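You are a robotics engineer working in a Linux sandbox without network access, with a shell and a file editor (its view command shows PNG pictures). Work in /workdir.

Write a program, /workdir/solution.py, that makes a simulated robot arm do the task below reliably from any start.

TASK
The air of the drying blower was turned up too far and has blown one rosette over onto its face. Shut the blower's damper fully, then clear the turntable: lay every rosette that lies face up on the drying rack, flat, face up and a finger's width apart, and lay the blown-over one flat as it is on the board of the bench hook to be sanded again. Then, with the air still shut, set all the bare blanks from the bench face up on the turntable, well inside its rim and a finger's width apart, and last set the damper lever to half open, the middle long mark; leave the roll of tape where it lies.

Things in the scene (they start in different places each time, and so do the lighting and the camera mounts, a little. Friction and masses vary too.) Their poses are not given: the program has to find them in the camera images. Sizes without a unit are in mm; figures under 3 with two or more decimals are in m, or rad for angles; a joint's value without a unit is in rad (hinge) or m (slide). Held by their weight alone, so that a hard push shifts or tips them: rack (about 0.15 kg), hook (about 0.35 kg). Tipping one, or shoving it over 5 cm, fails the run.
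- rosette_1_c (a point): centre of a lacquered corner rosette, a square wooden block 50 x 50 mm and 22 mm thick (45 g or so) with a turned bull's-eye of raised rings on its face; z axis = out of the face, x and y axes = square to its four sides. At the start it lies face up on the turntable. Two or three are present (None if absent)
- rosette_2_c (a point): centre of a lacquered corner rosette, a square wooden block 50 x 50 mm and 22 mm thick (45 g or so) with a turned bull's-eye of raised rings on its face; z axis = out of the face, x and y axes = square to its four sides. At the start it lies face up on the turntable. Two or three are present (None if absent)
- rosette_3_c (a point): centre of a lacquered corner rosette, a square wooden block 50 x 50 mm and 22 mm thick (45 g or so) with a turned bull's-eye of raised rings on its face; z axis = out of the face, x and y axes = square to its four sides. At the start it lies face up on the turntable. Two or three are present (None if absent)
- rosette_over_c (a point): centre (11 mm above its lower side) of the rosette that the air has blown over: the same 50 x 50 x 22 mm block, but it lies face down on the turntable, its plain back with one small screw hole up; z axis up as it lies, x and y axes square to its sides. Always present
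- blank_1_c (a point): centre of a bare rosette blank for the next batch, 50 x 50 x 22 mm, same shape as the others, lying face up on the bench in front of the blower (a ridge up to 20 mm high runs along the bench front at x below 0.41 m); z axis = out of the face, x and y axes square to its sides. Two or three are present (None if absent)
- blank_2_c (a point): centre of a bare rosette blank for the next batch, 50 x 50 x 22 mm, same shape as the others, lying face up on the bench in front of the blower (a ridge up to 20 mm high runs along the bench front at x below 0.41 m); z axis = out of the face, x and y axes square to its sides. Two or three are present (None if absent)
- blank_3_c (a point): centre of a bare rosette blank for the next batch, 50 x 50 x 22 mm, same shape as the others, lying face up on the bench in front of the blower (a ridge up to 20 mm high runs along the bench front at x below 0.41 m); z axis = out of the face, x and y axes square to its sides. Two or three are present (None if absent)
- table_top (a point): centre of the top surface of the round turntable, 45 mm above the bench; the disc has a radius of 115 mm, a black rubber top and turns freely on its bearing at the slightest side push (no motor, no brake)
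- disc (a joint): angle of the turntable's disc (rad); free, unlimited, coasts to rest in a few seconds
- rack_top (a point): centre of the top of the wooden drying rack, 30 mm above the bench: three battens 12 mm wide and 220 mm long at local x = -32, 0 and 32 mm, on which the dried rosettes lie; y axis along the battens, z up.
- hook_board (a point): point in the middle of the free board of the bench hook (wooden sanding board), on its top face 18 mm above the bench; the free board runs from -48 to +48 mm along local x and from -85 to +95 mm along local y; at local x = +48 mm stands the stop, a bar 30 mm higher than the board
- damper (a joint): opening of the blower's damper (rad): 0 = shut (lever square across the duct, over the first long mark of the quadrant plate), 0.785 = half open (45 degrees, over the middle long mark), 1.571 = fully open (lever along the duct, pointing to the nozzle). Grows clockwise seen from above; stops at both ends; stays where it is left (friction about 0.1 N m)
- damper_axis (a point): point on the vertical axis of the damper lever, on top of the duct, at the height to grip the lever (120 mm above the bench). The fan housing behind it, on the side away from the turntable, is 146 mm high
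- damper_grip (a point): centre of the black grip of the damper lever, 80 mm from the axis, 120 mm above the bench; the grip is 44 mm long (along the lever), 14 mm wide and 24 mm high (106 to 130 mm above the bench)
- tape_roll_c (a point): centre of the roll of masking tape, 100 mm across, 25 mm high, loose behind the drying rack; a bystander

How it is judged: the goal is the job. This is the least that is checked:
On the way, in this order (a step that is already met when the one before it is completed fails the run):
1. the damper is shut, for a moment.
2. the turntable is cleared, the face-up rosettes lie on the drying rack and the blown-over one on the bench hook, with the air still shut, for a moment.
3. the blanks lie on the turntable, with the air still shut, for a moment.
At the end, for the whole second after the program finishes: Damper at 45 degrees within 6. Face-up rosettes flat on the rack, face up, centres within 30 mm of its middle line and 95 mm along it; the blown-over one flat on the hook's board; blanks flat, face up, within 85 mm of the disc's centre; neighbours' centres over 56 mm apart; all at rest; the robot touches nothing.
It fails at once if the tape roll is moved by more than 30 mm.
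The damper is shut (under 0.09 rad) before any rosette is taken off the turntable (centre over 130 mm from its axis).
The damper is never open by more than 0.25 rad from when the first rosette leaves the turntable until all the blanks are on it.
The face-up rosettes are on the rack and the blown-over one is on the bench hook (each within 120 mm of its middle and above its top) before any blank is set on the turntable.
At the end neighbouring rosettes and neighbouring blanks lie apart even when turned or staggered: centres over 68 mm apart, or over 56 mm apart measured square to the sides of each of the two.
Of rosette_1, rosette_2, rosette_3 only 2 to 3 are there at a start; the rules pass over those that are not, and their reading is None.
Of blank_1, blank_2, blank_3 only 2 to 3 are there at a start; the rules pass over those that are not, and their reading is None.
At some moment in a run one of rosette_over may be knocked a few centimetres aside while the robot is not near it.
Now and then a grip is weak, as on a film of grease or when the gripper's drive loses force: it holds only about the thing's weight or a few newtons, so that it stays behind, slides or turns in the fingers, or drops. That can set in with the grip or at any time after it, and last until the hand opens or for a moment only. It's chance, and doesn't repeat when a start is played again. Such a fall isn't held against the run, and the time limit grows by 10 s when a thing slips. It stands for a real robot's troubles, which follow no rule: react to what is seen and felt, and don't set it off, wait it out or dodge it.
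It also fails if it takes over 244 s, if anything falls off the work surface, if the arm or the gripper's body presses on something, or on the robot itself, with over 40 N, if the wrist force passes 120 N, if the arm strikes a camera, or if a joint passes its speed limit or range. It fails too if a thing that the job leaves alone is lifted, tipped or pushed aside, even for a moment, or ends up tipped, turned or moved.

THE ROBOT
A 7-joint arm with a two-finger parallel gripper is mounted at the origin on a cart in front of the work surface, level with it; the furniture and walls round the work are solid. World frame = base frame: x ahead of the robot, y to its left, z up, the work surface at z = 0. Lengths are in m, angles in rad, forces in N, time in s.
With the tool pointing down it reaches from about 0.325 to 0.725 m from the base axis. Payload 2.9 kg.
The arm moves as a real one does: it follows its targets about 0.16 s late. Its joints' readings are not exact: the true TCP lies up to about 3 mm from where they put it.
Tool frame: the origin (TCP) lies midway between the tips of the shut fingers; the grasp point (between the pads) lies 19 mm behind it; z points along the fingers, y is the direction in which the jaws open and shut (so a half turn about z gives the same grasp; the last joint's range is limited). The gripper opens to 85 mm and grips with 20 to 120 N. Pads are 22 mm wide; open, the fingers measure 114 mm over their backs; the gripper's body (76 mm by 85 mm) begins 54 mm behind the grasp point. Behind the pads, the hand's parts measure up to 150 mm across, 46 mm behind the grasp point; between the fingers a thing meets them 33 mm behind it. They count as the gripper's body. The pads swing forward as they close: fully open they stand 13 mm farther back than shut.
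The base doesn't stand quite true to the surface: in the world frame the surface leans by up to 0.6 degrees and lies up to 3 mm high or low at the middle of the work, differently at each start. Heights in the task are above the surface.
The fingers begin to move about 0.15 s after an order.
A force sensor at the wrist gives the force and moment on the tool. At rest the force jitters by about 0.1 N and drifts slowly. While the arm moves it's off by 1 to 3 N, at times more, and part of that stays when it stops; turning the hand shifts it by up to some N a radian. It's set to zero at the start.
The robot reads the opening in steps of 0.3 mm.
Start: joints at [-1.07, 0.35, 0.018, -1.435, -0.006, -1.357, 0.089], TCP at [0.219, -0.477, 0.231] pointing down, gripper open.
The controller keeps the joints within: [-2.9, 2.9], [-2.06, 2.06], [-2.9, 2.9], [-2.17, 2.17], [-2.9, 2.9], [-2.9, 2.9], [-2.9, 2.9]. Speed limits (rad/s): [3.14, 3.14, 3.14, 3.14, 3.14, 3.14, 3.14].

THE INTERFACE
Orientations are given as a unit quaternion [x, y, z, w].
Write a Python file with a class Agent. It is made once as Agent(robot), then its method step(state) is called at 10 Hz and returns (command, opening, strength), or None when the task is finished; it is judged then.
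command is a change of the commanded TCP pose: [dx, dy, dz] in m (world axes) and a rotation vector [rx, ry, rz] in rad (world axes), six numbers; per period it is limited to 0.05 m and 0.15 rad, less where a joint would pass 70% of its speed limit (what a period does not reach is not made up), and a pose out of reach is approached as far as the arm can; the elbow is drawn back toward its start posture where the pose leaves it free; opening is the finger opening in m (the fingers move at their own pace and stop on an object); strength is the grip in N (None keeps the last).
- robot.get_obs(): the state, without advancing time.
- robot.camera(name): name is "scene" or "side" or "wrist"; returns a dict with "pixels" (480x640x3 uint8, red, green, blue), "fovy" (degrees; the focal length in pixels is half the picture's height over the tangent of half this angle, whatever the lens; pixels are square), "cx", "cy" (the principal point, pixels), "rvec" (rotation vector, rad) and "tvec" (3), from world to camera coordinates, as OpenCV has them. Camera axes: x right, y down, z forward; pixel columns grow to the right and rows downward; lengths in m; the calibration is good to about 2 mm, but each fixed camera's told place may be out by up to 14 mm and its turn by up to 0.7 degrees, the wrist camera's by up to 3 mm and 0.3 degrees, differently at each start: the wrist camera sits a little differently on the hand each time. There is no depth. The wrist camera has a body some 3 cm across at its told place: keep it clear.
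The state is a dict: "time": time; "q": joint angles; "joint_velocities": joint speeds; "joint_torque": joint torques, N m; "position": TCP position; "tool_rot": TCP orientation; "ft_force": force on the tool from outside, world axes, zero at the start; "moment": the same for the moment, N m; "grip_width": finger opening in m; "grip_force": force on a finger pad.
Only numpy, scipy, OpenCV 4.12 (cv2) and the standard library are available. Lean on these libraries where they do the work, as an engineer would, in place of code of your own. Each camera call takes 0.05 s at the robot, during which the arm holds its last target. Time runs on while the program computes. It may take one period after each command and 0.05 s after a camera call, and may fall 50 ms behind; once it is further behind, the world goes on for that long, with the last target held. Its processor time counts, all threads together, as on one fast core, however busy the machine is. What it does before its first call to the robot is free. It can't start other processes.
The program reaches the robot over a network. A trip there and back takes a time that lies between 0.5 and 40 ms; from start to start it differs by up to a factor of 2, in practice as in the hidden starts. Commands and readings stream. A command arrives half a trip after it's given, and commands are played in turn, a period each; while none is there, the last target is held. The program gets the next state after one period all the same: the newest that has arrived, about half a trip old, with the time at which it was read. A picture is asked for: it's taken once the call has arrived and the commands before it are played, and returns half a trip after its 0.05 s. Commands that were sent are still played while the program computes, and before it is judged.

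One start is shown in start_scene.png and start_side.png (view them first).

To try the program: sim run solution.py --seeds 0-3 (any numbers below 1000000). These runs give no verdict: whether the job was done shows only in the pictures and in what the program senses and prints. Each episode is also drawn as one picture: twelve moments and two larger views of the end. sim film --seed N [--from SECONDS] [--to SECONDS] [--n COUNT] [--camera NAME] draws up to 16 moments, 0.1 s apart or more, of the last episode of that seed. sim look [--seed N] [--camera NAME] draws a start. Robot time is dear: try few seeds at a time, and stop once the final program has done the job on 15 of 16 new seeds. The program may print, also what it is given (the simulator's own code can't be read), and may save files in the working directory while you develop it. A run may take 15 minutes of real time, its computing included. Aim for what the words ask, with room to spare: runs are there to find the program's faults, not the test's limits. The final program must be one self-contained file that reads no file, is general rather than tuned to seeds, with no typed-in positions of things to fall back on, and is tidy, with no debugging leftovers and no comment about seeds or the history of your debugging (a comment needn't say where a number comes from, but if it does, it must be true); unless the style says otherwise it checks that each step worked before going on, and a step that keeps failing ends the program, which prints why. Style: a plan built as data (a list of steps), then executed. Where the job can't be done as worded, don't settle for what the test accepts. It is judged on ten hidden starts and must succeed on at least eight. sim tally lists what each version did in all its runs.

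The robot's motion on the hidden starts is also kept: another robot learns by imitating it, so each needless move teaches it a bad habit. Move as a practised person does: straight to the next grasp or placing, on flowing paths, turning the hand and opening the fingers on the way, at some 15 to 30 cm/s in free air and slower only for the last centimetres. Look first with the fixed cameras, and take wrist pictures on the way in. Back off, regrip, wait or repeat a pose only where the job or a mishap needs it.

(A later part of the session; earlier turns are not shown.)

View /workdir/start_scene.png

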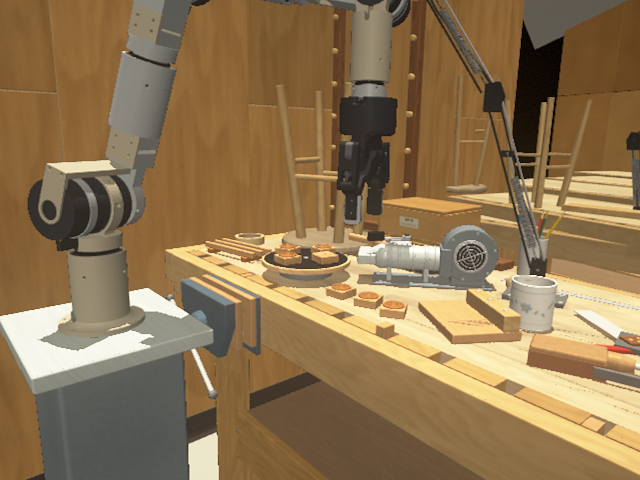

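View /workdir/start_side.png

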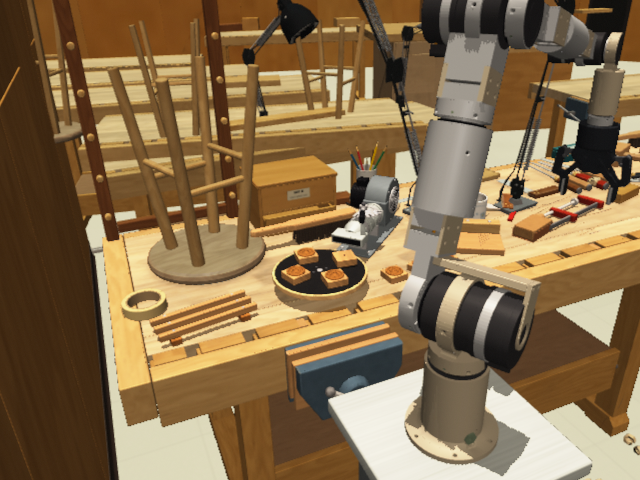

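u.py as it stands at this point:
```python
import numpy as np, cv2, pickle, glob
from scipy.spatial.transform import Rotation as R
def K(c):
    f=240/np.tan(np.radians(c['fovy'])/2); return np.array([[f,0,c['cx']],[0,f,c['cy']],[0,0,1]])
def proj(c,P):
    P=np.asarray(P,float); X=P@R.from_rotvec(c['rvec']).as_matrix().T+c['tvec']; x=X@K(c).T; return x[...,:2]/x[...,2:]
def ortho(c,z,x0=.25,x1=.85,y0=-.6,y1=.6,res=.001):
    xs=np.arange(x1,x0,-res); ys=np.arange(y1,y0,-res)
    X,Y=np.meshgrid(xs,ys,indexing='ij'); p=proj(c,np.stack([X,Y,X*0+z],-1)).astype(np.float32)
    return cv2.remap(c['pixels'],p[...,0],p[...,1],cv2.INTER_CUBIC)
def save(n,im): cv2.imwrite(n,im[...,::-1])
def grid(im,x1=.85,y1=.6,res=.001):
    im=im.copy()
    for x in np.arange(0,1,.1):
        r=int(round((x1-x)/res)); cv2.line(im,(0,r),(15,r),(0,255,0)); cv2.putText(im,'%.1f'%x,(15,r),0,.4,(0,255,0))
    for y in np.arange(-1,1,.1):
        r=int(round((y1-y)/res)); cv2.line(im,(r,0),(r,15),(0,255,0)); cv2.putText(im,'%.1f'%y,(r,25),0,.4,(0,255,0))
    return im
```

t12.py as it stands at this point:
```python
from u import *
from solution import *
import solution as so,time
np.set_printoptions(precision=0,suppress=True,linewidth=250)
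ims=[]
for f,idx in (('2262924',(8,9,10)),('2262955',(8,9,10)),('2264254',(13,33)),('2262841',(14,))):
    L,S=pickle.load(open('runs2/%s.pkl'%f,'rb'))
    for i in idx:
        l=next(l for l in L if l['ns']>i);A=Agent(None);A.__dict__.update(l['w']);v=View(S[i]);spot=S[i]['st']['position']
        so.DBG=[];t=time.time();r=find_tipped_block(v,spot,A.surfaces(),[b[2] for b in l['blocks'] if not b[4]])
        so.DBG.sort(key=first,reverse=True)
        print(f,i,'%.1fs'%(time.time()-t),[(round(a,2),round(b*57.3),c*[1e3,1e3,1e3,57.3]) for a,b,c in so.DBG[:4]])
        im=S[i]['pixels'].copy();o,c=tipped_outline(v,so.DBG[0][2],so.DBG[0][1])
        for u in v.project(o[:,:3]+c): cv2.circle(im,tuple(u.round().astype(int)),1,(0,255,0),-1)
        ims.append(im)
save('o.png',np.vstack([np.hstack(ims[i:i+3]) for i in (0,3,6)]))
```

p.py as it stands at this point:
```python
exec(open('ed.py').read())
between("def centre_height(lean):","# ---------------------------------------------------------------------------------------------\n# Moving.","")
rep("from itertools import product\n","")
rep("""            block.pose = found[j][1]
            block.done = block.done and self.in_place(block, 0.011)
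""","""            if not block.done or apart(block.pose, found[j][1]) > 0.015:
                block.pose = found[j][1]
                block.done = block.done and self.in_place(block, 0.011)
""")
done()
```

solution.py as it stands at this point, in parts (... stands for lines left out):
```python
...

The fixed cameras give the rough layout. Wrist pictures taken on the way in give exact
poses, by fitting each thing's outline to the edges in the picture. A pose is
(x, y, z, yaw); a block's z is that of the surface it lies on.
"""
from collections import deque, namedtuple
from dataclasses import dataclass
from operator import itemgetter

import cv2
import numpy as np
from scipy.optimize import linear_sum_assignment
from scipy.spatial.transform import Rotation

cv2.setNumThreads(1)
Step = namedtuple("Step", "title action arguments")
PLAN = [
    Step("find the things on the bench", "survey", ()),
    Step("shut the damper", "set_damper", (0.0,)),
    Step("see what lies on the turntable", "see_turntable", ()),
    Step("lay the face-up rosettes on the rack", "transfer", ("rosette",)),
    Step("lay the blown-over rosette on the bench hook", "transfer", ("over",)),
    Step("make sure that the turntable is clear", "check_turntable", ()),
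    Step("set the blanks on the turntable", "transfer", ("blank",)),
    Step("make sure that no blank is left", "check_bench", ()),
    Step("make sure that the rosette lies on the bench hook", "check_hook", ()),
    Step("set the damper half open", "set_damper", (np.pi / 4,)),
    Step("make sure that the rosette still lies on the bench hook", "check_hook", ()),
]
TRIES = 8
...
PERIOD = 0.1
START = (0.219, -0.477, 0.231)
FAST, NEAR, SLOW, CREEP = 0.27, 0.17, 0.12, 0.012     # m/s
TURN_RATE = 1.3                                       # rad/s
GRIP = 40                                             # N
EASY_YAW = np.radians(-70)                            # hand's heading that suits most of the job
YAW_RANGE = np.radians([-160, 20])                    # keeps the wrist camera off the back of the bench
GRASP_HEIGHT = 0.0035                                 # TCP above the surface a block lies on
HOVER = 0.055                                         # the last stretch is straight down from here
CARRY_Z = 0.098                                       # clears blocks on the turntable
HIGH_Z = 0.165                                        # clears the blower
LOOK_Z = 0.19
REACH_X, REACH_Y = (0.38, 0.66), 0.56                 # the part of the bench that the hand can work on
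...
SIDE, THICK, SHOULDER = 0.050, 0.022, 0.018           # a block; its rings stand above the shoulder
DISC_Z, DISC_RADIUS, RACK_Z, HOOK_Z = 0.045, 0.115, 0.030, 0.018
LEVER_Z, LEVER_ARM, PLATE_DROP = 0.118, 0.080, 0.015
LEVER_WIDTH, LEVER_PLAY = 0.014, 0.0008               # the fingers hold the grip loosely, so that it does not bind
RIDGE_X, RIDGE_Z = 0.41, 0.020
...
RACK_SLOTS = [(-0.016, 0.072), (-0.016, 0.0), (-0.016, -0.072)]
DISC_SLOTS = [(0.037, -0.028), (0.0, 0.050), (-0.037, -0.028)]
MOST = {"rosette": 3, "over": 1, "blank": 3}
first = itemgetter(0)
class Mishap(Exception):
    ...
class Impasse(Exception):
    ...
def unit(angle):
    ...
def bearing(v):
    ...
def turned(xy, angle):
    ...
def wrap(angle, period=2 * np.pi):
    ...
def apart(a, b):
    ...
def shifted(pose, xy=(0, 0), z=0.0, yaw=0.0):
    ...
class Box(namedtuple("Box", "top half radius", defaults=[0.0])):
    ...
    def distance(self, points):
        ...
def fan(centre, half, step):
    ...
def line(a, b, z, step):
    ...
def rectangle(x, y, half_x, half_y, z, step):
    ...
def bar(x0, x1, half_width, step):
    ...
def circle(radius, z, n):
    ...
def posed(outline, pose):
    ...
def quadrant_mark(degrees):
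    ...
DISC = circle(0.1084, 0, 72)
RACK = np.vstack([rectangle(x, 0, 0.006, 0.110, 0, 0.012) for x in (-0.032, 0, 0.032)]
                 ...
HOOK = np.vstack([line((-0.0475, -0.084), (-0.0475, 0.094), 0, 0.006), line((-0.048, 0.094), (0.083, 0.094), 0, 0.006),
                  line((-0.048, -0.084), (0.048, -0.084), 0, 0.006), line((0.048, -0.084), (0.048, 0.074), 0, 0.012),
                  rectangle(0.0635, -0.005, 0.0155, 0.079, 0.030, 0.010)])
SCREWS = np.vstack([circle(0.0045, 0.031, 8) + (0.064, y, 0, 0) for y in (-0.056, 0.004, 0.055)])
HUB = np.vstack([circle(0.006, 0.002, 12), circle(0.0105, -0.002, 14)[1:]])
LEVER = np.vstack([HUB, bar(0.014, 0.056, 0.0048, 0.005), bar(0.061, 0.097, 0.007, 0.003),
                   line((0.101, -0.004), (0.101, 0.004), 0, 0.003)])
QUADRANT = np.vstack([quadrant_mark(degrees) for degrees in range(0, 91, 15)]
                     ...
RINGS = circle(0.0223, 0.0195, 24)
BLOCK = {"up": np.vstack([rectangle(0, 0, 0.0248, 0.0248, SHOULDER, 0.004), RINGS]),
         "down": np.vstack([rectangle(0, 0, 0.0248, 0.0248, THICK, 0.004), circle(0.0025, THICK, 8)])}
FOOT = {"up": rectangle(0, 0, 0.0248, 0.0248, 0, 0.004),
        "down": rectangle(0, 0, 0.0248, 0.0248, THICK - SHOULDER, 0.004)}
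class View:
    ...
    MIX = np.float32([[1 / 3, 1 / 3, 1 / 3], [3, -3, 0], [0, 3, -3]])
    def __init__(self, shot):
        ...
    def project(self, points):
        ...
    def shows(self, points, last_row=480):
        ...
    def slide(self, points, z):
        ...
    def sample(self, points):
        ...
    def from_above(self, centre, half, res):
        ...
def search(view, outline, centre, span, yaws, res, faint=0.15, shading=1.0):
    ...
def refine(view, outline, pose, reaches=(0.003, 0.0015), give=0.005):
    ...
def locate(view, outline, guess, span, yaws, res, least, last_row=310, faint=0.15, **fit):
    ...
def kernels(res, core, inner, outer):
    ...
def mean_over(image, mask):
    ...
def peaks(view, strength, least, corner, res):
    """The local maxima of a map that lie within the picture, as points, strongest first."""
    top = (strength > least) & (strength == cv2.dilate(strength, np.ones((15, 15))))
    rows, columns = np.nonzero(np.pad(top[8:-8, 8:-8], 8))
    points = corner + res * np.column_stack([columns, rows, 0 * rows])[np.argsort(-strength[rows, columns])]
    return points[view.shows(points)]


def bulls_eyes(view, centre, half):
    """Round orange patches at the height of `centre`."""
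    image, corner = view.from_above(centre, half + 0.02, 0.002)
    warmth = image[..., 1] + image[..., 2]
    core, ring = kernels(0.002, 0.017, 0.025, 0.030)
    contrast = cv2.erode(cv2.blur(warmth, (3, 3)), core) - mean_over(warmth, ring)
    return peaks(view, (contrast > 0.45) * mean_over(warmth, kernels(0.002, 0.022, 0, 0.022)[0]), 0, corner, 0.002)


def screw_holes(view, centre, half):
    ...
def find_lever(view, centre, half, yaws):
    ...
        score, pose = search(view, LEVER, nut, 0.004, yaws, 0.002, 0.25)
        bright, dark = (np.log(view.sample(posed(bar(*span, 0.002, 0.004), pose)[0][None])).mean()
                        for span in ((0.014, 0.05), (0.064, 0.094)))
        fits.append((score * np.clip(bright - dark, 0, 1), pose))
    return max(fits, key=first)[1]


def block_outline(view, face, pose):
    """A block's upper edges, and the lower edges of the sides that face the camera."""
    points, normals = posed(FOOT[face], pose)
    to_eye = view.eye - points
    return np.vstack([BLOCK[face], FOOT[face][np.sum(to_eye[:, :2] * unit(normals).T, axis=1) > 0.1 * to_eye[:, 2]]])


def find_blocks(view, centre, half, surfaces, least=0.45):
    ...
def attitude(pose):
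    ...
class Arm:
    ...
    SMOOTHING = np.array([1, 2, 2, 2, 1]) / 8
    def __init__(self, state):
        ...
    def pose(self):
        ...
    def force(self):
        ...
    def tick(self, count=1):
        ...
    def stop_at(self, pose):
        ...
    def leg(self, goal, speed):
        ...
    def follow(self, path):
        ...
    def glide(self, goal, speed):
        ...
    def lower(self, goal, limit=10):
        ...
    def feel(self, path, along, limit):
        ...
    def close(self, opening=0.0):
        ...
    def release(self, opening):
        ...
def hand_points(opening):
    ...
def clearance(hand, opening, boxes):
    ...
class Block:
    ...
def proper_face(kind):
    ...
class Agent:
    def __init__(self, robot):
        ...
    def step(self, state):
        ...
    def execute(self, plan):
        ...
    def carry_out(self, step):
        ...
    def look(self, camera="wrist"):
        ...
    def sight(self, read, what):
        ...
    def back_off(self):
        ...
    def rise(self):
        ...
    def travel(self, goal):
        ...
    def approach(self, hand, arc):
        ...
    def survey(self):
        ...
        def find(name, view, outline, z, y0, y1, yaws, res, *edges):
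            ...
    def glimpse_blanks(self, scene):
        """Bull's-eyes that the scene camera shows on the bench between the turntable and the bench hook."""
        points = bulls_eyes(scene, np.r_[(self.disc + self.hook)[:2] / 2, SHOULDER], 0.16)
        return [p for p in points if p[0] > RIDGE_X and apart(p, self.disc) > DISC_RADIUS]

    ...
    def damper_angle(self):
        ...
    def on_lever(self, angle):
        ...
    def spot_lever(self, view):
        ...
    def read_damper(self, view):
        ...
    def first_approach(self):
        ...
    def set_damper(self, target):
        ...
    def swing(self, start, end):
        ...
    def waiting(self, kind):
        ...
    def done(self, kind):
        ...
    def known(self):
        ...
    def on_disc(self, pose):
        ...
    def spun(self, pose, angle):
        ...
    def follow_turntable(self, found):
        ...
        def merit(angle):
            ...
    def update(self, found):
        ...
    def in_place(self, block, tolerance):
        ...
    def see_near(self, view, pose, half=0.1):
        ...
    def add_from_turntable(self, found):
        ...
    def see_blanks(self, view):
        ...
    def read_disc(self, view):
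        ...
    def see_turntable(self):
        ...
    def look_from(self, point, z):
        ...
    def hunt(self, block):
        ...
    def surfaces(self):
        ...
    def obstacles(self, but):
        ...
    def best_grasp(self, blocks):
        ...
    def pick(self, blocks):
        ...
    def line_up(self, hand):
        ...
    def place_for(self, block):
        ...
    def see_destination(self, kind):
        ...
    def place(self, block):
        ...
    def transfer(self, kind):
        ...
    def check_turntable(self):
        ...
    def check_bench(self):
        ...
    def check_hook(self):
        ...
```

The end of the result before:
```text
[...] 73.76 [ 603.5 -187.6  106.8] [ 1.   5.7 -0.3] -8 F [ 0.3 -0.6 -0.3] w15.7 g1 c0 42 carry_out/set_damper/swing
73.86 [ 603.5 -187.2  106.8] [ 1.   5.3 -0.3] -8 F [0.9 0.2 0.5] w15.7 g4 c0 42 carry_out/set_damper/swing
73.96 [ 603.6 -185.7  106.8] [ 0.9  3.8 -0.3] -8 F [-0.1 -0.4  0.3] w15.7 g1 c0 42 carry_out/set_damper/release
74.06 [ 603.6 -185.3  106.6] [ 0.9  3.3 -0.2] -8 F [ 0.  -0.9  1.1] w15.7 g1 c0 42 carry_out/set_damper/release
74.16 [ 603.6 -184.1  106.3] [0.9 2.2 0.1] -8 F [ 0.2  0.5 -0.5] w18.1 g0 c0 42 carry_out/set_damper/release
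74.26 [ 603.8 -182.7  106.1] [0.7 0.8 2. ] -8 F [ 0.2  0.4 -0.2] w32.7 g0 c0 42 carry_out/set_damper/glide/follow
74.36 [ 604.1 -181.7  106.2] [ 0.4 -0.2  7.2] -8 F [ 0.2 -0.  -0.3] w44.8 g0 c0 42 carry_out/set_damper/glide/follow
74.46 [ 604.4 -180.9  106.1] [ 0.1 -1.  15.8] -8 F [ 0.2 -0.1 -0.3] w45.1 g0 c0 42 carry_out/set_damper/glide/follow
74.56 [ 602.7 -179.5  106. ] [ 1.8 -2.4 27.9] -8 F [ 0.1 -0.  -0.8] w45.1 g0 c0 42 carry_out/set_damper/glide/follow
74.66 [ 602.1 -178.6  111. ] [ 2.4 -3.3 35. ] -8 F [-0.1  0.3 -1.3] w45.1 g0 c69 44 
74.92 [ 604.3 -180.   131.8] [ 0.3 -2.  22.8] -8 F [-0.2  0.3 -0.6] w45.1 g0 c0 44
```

```bash
cd /workdir && cat > t14.py <<'E'
from u import *
from solution import *
np.set_printoptions(precision=1,suppress=True,linewidth=250)
for f in sorted(glob.glob('runs/*.pkl')):
    L,S=pickle.load(open(f,'rb'))
    ks=[k for k in range(200,len(L)-1) if 'swing' in L[k]['where'] and 'swing' not in L[k+1]['where']]
    for k in ks:
        q=L[k]['w']['quadrant']
        a=[np.degrees(wrap(q[3]-bearing(l['st']['position'][:2]-q[:2]))) for l in L[k-5:k+10]]
        W=L[min(k+10,len(L)-1)]['w']
        print(f,np.array(a),'read %.1f'%np.degrees(wrap(W['quadrant'][3]-W['lever'][3])), 'F',max(np.linalg.norm(l['st']['ft_force']) for l in L[k-10:k+2]).round(1))
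    # lateral error at the start of close / release
    e=[(L[k]['where'].split('/')[-2][:4],(np.linalg.norm(L[k]['st']['position'][:2]-L[k]['aim'][:2])*1e3).round(1).item()) for k in range(1,len(L)) if L[k]['where'].split('/')[-1] in('close','release') and L[k]['where']!=L[k-1]['where']]
    print('    ',e)
E
python3 t14.py
```

```text
runs/2269673.pkl [22.2 27.1 31.7 35.6 38.7 40.7 42.3 43.4 44.  44.9 46.5 48.1 49.5 49.2 46. ] read 45.0 F 5.7
     [('set_', 1.2), ('set_', 1.5), ('pick', 0.7), ('plac', 0.2), ('pick', 0.9), ('plac', 0.3), ('pick', 0.8), ('plac', 0.1), ('pick', 0.3), ('plac', 0.2), ('pick', 0.1), ('plac', 0.2), ('pick', 0.7), ('plac', 0.1), ('set_', 2.5), ('set_', 4.7)]
runs/2270070.pkl [23.  27.9 32.5 36.5 39.3 40.9 41.6 41.8 41.8 42.2 43.4 44.6 45.3 46.  46.9] read 40.6 F 9.9
runs/2270070.pkl [40.8 40.9 41.  41.3 41.5 41.7 42.8 43.1 43.9 45.  45.7 46.3 47.1 47.6 46.9] read 41.8 F 1.1
     [('set_', 1.8), ('set_', 1.7), ('pick', 0.8), ('plac', 0.3), ('pick', 1.1), ('plac', 0.2), ('pick', 0.4), ('plac', 0.6), ('pick', 0.5), ('plac', 0.2), ('pick', 1.1), ('plac', 0.2), ('pick', 0.8), ('plac', 0.2), ('back', 0.7), ('back', 1.1), ('back', 0.3), ('pick', 0.2), ('plac', 0.9), ('set_', 3.2), ('set_', 6.1), ('back', 2.8), ('set_', 0.2), ('set_', 3.9)]
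runs/2270240.pkl [22.9 28.  33.2 37.5 40.4 42.1 43.3 44.3 44.7 45.1 45.2 46.1 46.8 46.9 45.8] read 43.8 F 2.5
     [('set_', 0.4), ('set_', 1.6), ('pick', 0.7), ('plac', 0.3), ('pick', 0.7), ('plac', 0.4), ('pick', 0.4), ('plac', 0.4), ('pick', 0.5), ('plac', 0.4), ('pick', 0.3), ('plac', 0.5), ('pick', 0.4), ('plac', 0.2), ('pick', 0.1), ('plac', 0.2), ('back', 0.4), ('pick', 0.7), ('plac', 0.4), ('set_', 4.1), ('set_', 3.1)]
     [('set_', 2.8), ('set_', 1.6), ('pick', 0.8), ('plac', 0.2), ('back', 4.7), ('back', 0.4), ('pick', 1.0), ('plac', 0.4), ('back', 4.8), ('pick', 0.6), ('plac', 0.3), ('back', 5.1), ('pick', 0.5), ('plac', 0.8), ('back', 5.3), ('pick', 0.5), ('plac', 0.3), ('back', 4.8), ('pick', 0.7), ('plac', 0.3), ('pick', 1.0), ('plac', 0.2), ('pick', 0.3), ('plac', 0.4), ('back', 3.0), ('pick', 0.8), ('plac', 0.4), ('back', 3.2)]
runs/2271131.pkl [22.8 27.3 31.6 35.2 37.9 39.9 41.6 42.8 43.4 44.9 46.6 48.1 49.4 49.5 45.8] read 43.8 F 7.9
     [('set_', 0.5), ('set_', 1.5), ('pick', 3.1), ('plac', 0.2), ('pick', 2.3), ('plac', 0.3), ('pick', 0.4), ('plac', 0.3), ('pick', 0.6), ('plac', 0.3), ('pick', 0.0), ('plac', 0.2), ('pick', 0.3), ('plac', 0.5), ('set_', 4.1), ('set_', 5.6)]
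runs/2271778.pkl [23.9 28.5 32.7 36.3 39.  40.7 41.9 42.8 43.4 45.  47.  48.8 50.5 48.4 45.7] read 43.0 F 3.9
     [('set_', 0.6), ('set_', 1.7), ('pick', 0.4), ('plac', 0.8), ('pick', 0.3), ('back', 24.8), ('pick', 0.4), ('plac', 0.3), ('pick', 0.7), ('plac', 0.1), ('pick', 1.1), ('plac', 0.1), ('pick', 0.6), ('plac', 0.2), ('pick', 0.5), ('plac', 0.3), ('set_', 3.3), ('set_', 5.2)]
runs/2271908.pkl [24.6 29.9 35.5 41.3 44.  45.9 46.3 46.3 46.4 46.5 46.4 46.2 46.1 46.1 45.5] read 45.0 F 3.0
     [('set_', 0.5), ('set_', 1.9), ('pick', 0.4), ('plac', 0.5), ('pick', 0.8), ('plac', 0.1), ('pick', 1.0), ('plac', 0.2), ('pick', 0.5), ('plac', 0.2), ('pick', 0.3), ('plac', 0.1), ('pick', 0.5), ('plac', 0.2), ('set_', 0.5), ('set_', 1.4)]
runs/2272189.pkl [22.1 27.  31.7 35.8 40.4 42.9 43.5 44.1 44.2 44.8 45.7 46.6 46.9 46.9 45.7] read 43.0 F 5.8
     [('set_', 0.7), ('set_', 1.6), ('pick', 0.5), ('plac', 0.2), ('pick', 1.4), ('plac', 0.3), ('pick', 0.8), ('plac', 0.1), ('pick', 0.2), ('plac', 0.3), ('pick', 0.3), ('plac', 0.2), ('pick', 0.1), ('plac', 0.2), ('pick', 1.7), ('plac', 0.6), ('set_', 4.1), ('set_', 3.2)]
```

```bash
cd /workdir && cat > t14.py <<'E'
from u import *
from solution import *
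np.set_printoptions(precision=1,suppress=True,linewidth=250)
for f in sorted(glob.glob('runs/*.pkl')):
    L,S=pickle.load(open(f,'rb'))
    ks=[k for k in range(200,len(L)-1) if 'swing' in L[k]['where'] and 'swing' not in L[k+1]['where']]
    for k in ks[:1]:
        q=L[k]['w']['quadrant']; ls=L[k-14:k+3]
        a=np.array([np.degrees(wrap(q[3]-bearing(l['st']['position'][:2]-q[:2]))) for l in ls])
        y=np.array([np.degrees(wrap(q[3]+np.pi-bearing(R.from_quat(l['st']['tool_rot']).apply([1,0,0])))) for l in ls])
        print(f,'\n pos',a,'\n yaw',y,'\n rad',np.array([apart(l['st']['position'],q)*1e3 for l in ls]),'\n Fr ',np.array([l['st']['ft_force'][:2]@unit(bearing(l['st']['position'][:2]-q[:2])) for l in ls]), '\n q',np.array(ls[-1]['st']['q']).round(2).tolist())
E
python3 t14.py
```

```text
runs/2269673.pkl 
 pos [ 0.9  0.4  0.4  1.   1.   3.3  7.6 12.3 17.3 22.2 27.1 31.7 35.6 38.7 40.7 42.3 43.4] 
 yaw [-0.5 -0.4 -0.   1.2  3.7  7.4 11.8 16.6 21.7 26.8 31.9 36.6 40.5 43.3 45.  45.7 45.9] 
 rad [79.9 80.6 80.8 80.5 80.4 82.  81.9 82.  82.1 82.1 82.2 82.2 82.2 81.5 80.8 80.7 80.5] 
 Fr  [-0.2  0.  -0.1  0.4 -0.8 -2.3  0.3  0.2  1.2  2.2  2.6  3.5  4.4  2.7  1.7  0.9  0.4] 
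 q [-0.21, 0.65, 0.02, -1.32, -0.01, -1.18, -0.08]
runs/2270070.pkl 
 pos [ 1.4  1.   1.   1.2  1.5  3.9  8.7 13.2 18.1 23.  27.9 32.5 36.5 39.3 40.9 41.6 41.8] 
 yaw [-0.2  0.   0.3  1.6  4.   7.5 11.8 16.6 21.6 26.7 31.7 36.4 40.3 43.1 44.8 45.5 45.8] 
 rad [79.7 81.3 81.7 81.3 80.7 80.8 81.  81.2 81.4 81.7 81.9 82.1 82.3 82.4 82.4 82.5 82.5] 
 Fr  [ 0.4 -0.7  0.1  0.1 -0.1 -0.7  0.3  0.8  1.9  2.6  5.1  6.7  8.1  8.   7.6  7.8  7.4] 
 q [-0.25, 0.69, 0.03, -1.23, -0.02, -1.22, -0.07]
runs/2270240.pkl 
 pos [ 2.   1.9  2.   1.9  1.9  4.5  8.5 13.  17.8 22.9 28.  33.2 37.5 40.4 42.1 43.3 44.3] 
 yaw [ 0.7  0.7  0.9  1.7  4.2  7.8 12.1 16.9 21.9 26.9 31.8 36.4 40.2 43.  44.7 45.5 45.8] 
 rad [78.9 79.  78.7 79.7 79.8 81.3 81.3 81.3 81.3 81.4 81.3 80.7 80.4 80.4 80.4 80.3 80.1] 
 Fr  [ 0.1  0.7 -0.5  0.3 -0.3  0.1  0.7  1.   1.6  0.8  1.6  2.   1.6  1.7  1.6  0.6  0.3] 
 q [-0.21, 0.62, 0.02, -1.35, -0.01, -1.17, -0.07]
runs/2271131.pkl 
 pos [ 0.5  0.5  0.7  1.   2.3  5.   9.2 13.9 18.4 22.8 27.3 31.6 35.2 37.9 39.9 41.6 42.8] 
 yaw [-0.9 -0.7  0.4  2.5  5.1  9.2 13.5 18.1 22.7 27.3 32.  36.3 39.9 42.6 44.3 45.1 45.4] 
 rad [79.4 79.8 80.8 80.9 81.6 82.9 82.9 82.9 83.  83.  83.  83.1 83.1 83.  81.7 80.4 80.1] 
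 Fr  [-0.2 -0.5 -0.1  0.1 -0.5 -0.   1.6  1.4  1.6  2.3  3.9  5.3  6.1  5.9  2.7  0.8  0.1] 
 q [-0.21, 0.67, 0.02, -1.27, -0.02, -1.2, -0.0]
runs/2271778.pkl 
 pos [ 0.7  0.5  0.7  1.1  2.9  6.3 10.4 14.7 19.1 23.9 28.5 32.7 36.3 39.  40.7 41.9 42.8] 
 yaw [-0.4 -0.2  0.8  2.9  5.4  9.4 13.8 18.4 23.1 27.7 32.4 36.7 40.4 43.  44.7 45.6 45.9] 
 rad [80.6 81.  80.5 79.2 79.1 79.7 79.7 79.8 80.  80.1 80.2 80.3 80.4 80.4 80.5 80.5 80.2] 
 Fr  [ 0.3  0.5  0.2  0.8 -0.2 -0.7 -0.6  0.4  0.7  0.5  1.1  1.9  2.5  3.2  2.6  1.2  0.4] 
 q [-0.25, 0.69, 0.02, -1.23, -0.02, -1.22, -0.08]
runs/2271908.pkl 
 pos [ 1.7  2.   2.2  2.4  2.8  6.  10.  14.5 19.5 24.6 29.9 35.5 41.3 44.  45.9 46.3 46.3] 
 yaw [ 0.8  0.8  1.1  2.3  4.5  7.8 12.  16.7 21.5 26.4 31.3 35.8 40.2 43.  44.6 45.2 45.4] 
 rad [80.4 80.6 80.6 80.4 80.2 80.2 80.2 80.2 80.1 80.3 80.3 79.7 78.9 79.  79.1 79.  79.1] 
 Fr  [-1.2 -0.8 -0.7  0.  -0.6  0.1  0.5  0.9 -0.  -0.5  0.8  1.8  0.4 -0.8 -0.5 -0.4 -0.8] 
 q [-0.22, 0.67, 0.02, -1.27, -0.01, -1.2, -0.1]
runs/2272189.pkl 
 pos [ 1.5  1.8  1.3  1.2  1.6  3.2  7.5 12.4 17.2 22.1 27.  31.7 35.8 40.4 42.9 43.5 44.1] 
 yaw [-0.4 -0.6 -0.4  0.9  2.5  6.  10.4 15.2 20.2 25.3 30.4 35.2 39.3 42.  43.8 44.8 45.2] 
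 rad [79.  78.6 78.9 79.6 79.6 79.7 79.9 80.2 80.4 80.6 80.8 81.  80.8 78.8 78.7 78.7 78.9] 
 Fr  [ 0.2  0.3  0.2 -0.3 -0.   0.7  1.   0.8  1.6  2.5  3.8  5.3  4.6  1.2  0.4 -0.7 -0.5] 
 q [-0.21, 0.68, 0.03, -1.24, -0.02, -1.22, -0.0]
```

```bash
cd /workdir && cat > p.py <<'E'
exec(open('ed.py').read())
rep("from operator import itemgetter\n","from itertools import product\nfrom operator import itemgetter\n")
rep('''def bulls_eyes(view, centre, half):
    """Round orange patches at the height of `centre`."""''','''def bulls_eyes(view, centre, half, least=0.22):
    """Round orange patches at the height of `centre`."""''')
rep('''    return peaks(view, (contrast > 0.45) * mean_over(warmth, kernels(0.002, 0.022, 0, 0.022)[0]), 0, corner, 0.002)''',
'''    return peaks(view, (contrast > least) * mean_over(warmth, kernels(0.002, 0.022, 0, 0.022)[0]), 0, corner, 0.002)''')
rep("SHOULDER], 0.16)","SHOULDER], 0.16, 0.45)")
between("def block_outline(","# ---------------------------------------------------------------------------------------------\n# Moving.",'''def block_outline(view, face, pose, lean=0.0):
    """A block's upper edges and the lower edges of the sides that face the camera, as they appear at its pose's height.

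    It may lean by an angle about the y axis through its centre.
    """
    centre = np.array([0, 0, THICK / 2])
    tilt = Rotation.from_euler("Y", lean).as_matrix()
    eye = np.r_[turned(view.eye[:2] - pose[:2], -pose[3]), view.eye[2] - pose[2]]
    to_eye = (eye - centre) @ tilt + centre - FOOT[face][:, :3]
    facing = np.sum(to_eye[:, :2] * unit(FOOT[face][:, 3]).T, axis=1) > 0.1 * to_eye[:, 2]
    edges = np.vstack([BLOCK[face], FOOT[face][facing]])
    points = (edges[:, :3] - centre) @ tilt.T + centre
    along, ray = unit(edges[:, 3] + np.pi / 2).T @ tilt.T[:2], points - eye
    along = along - ray * along[:, 2:] / ray[:, 2:]
    return np.column_stack([points, bearing(along.T) - np.pi / 2])


def marked_spots(view, centre, half):
    """(face, point) wherever the middle of a block's upper side may show."""
    return [(face, spot) for face, spots in (("up", bulls_eyes), ("down", screw_holes))
            for spot in spots(view, centre[:3] + (0, 0, BLOCK[face][0, 2]), half)[:8]]


def find_blocks(view, centre, half, surfaces, least=0.48):
    """(face, pose) of the blocks within about `half` of `centre` that lie flat on one of the surfaces (boxes)."""
    fits = []
    for (face, spot), surface in product(marked_spots(view, centre, half), surfaces):
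        top = np.array([0, 0, BLOCK[face][0, 2]])
        guess = view.slide(spot, surface.top[2] + top[2]) - top
        if surface.distance(guess) < 0.005:
            score, pose = search(view, BLOCK[face], guess, 0.0045, fan(0, 45, 5), 0.0015, 0.1)
            if score > least and (face == "down" or search(view, RINGS, pose, 0, [0], 0.0015)[0] > 0.3):
                fits.append((score, face, pose))
    found = []
    for _, face, pose in sorted(fits, key=first, reverse=True):
        if all(apart(pose, other) > 0.03 for _, other in found):
            found.append((face, refine(view, block_outline(view, face, pose), pose, (0.0025, 0.0012), 0.002)))
    return found


def lift(lean):
    """How much higher the centre of a leaning block is than that of one lying flat."""
    return (SIDE * np.sin(lean) + THICK * (np.cos(lean) - 1)) / 2


def find_fallen_block(view, centre, half, surfaces, others):
    """(face, pose, lean) of a block that lies flat or leans on something, away from the other poses; or None."""
    def fit(face, spot, floor, lean, yaw):
        top = (BLOCK[face][0, 2] - THICK / 2) * np.r_[np.sin(lean) * unit(yaw), np.cos(lean)] + (0, 0, THICK / 2)
        guess = np.r_[view.slide(spot, floor + lift(lean) + top[2]) - top, yaw]
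        span = 0.003 if face == "up" else 0.0015
        score, pose = search(view, block_outline(view, face, guess, lean), guess, span, [yaw], 0.0015, 0.1)
        return score + 0.04 * (lean == 0), face, pose, lean

    fits = [(0.5,)]
    for (face, spot), surface in product(marked_spots(view, centre, half), surfaces):
        floor = surface.top[2]
        middle = view.slide(spot, floor + THICK)
        if surface.distance(middle) > 0.005 or any(apart(middle, other) < 0.03 for other in others):
            continue
        tries = [*product([0], fan(0, 45, 5)), *product((0.4, 0.7), fan(0, 180, 12))]
        best = max((fit(face, spot, floor, lean, yaw) for lean, yaw in tries), key=first)
        for step in (0.1, 0.05) if best[0] > 0.35 else ():
            _, _, pose, lean = best
            tries = product(lean + (lean > 0) * np.array([-step, 0, step]), pose[3] + np.array([-step, 0, step]) / 2)
            best = max((fit(face, spot, floor, lean, yaw) for lean, yaw in tries), key=first)
        fits.append(best)
        if DBG is not None: DBG.append(best)
    return max(fits, key=first)[1:] or None
DBG=None


''')
done()
E
python3 p.py; cat > t12.py <<'E'
from u import *
from solution import *
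import solution as so,time
np.set_printoptions(precision=0,suppress=True,linewidth=250)
ims=[]
for f,idx in (('runs/2270240',(29,30,32,34)),('runs/2270070',(26,27,28,29)),('runs2/2262924',(8,9,10)),('runs2/2262955',(8,10)),('runs2/2264254',(13,33)),('runs2/2262841',(14,)),('runs/2270459',(11,12,-7,-3))):
    L,S=pickle.load(open('%s.pkl'%f,'rb'))
    for i in idx:
        i%=len(S)
        l=next(l for l in L if l['ns']>i);A=Agent(None);A.__dict__.update(l['w']);v=View(S[i]);spot=S[i]['st']['position']
        l=L[[id(m) for m in L].index(id(l))-1]
        so.DBG=[];t=time.time();r=find_fallen_block(v,np.r_[spot[:2],RACK_Z],.15,A.surfaces(),[b[2] for b in l['blocks'] if not b[4] and (b[3] or A.on_disc(b[2]) or b[0]=='blank')])
        so.DBG.sort(key=first,reverse=True)
        print(f,i,'%.1fs'%(time.time()-t),[(round(a,2),fc,round(b*57.3),c*[1e3,1e3,1e3,57.3]) for a,fc,c,b in so.DBG[:3]])
        im=S[i]['pixels'].copy()
        if so.DBG:
          a,fc,c,b=so.DBG[0]
          for u in v.project(posed(block_outline(v,fc,c,b),c)[0]): cv2.circle(im,tuple(u.round().astype(int)),1,(0,255,0),-1)
        ims.append(im)
save('o.png',cv2.resize(np.vstack([np.hstack(ims[i:i+4]) for i in range(0,20,4)]),None,fx=.75,fy=.75,interpolation=cv2.INTER_AREA))
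E
python3 t12.py
```

View /workdir/o.png

```text
runs/2270240 29 0.9s [(np.float64(0.71), 'down', 26, array([ 486., -404.,    6.,  136.])), (np.float64(0.48), 'up', 17, array([ 411., -477.,    3., -181.])), (np.float64(0.44), 'up', 0, array([ 482., -400.,   -3.,  -43.]))]
runs/2270240 30 0.8s [(np.float64(0.78), 'down', 26, array([ 487., -402.,    6.,  136.])), (np.float64(0.64), 'up', 23, array([ 484., -400.,    5.,  136.])), (np.float64(0.38), 'up', 0, array([ 578., -371.,   16.,  -43.]))]
runs/2270240 32 0.7s [(np.float64(0.77), 'down', 26, array([ 487., -404.,    6.,  136.])), (np.float64(0.4), 'up', 0, array([ 500., -465.,   16.,  -41.])), (0.35, 'up', 0, array([ 492., -467.,   -3.,  -40.]))]
runs/2270240 34 1.0s [(np.float64(0.63), 'down', 0, array([ 481., -400.,   -3.,   43.])), (np.float64(0.4), 'up', 0, array([ 574., -369.,   16.,  -42.])), (np.float64(0.37), 'up', 0, array([ 576., -367.,   -3.,  -40.]))]
runs/2270070 26 0.7s [(np.float64(0.81), 'down', 23, array([ 516., -363.,    4.,  140.])), (0.33, 'up', 0, array([ 499., -467.,   14.,  -40.])), (0.3, 'up', 40, array([ 482., -321.,    9., -168.]))]
runs/2270070 27 0.6s [(np.float64(0.73), 'down', 26, array([ 516., -362.,    5.,  140.])), (np.float64(0.45), 'up', 26, array([ 410., -451.,    5., -177.])), (np.float64(0.4), 'up', 0, array([ 513., -361.,   -4.,  -41.]))]
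runs/2270070 28 0.6s [(np.float64(0.74), 'down', 26, array([ 515., -363.,    5.,  140.])), (np.float64(0.48), 'up', 0, array([ 513., -362.,   -4.,  -43.])), (np.float64(0.38), 'up', 0, array([ 489., -467.,   -4.,  -40.]))]
runs/2270070 29 0.8s [(np.float64(0.78), 'down', 26, array([ 516., -363.,    5.,  140.])), (np.float64(0.51), 'up', 0, array([ 522., -496.,   -4.,  -41.])), (np.float64(0.5), 'up', 0, array([ 525., -487.,   14.,  -41.]))]
runs2/2262924 8 0.8s [(np.float64(0.42), 'up', 0, array([303., 167.,  -2.,   0.])), (0.24, 'up', 0, array([423., 427.,  28., -35.])), (0.23, 'up', 23, array([ 367.,  260.,    7., -180.]))]
runs2/2262924 9 0.4s [(np.float64(0.52), 'up', 49, array([ 428.,  244.,   13., -165.])), (0.32, 'up', 23, array([314., 424.,   7.,   0.])), (0.29, 'up', 40, array([541., 518.,  12., -96.]))]
runs2/2262924 10 0.8s [(0.35, 'up', 0, array([301., 142.,  -2.,   0.])), (0.32, 'up', 0, array([300., 119.,  -2.,   0.])), (0.28, 'up', 23, array([397.,  55.,   7.,  72.]))]
runs2/2262955 8 0.9s [(np.float64(0.58), 'up', 0, array([304., 160.,  -5.,  -1.])), (0.3, 'up', 40, array([545., 378.,   8.,  48.])), (0.28, 'down', 23, array([ 429.,  345.,   34., -108.]))]
runs2/2262955 10 0.8s [(np.float64(0.51), 'up', 29, array([ 400.,   37.,    5., -177.])), (np.float64(0.41), 'up', 0, array([301., 147.,  -5.,   0.])), (0.32, 'up', 0, array([315., 288.,  -5.,   0.]))]
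runs2/2264254 13 0.8s [(np.float64(0.8), 'up', 0, array([479., 276.,  26.,   5.])), (np.float64(0.68), 'up', 0, array([476., 283.,  -4.,   6.])), (0.32, 'up', 0, array([481., 451.,  -4., -45.]))]
runs2/2264254 33 0.4s [(np.float64(0.99), 'down', 0, array([ 573., -197.,   -4.,  -20.])), (0.28, 'up', 0, array([397., -18.,  -4.,  -5.])), (0.27, 'up', 0, array([ 364., -100.,   -4.,  -10.]))]
runs2/2262841 14 0.9s [(np.float64(0.84), 'down', 0, array([448., 206.,   2.,  24.])), (np.float64(0.48), 'up', 0, array([306., 148.,   2.,  -2.])), (np.float64(0.42), 'up', 49, array([485., 282.,  17.,   4.]))]
runs/2270459 11 0.6s [(np.float64(0.8), 'up', 0, array([446., 395.,  28.,   4.])), (np.float64(0.66), 'up', 20, array([446., 404.,   6., -85.])), (0.24, 'up', 40, array([ 456.,  549.,   11., -144.]))]
runs/2270459 12 0.6s [(np.float64(0.8), 'up', 0, array([445., 395.,  28.,   2.])), (np.float64(0.7), 'up', 0, array([444., 396.,  -2.,   4.])), (np.float64(0.51), 'up', 32, array([ 401.,  331.,    9., -177.]))]
runs/2270459 43 0.5s [(np.float64(0.43), 'up', 26, array([ 411.,  144.,    7., -181.])), (np.float64(0.37), 'up', 0, array([423., 100.,  43.,  43.])), (0.32, 'up', 23, array([ 410.,  131.,    6., -180.]))]
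runs/2270459 47 0.4s [(np.float64(0.91), 'up', 0, array([461., 173.,  -2.,  10.])), (np.float64(0.44), 'up', 0, array([467., 157.,  26.,   3.])), (0.2, 'up', 23, array([384., 164.,   6., 132.]))]
```

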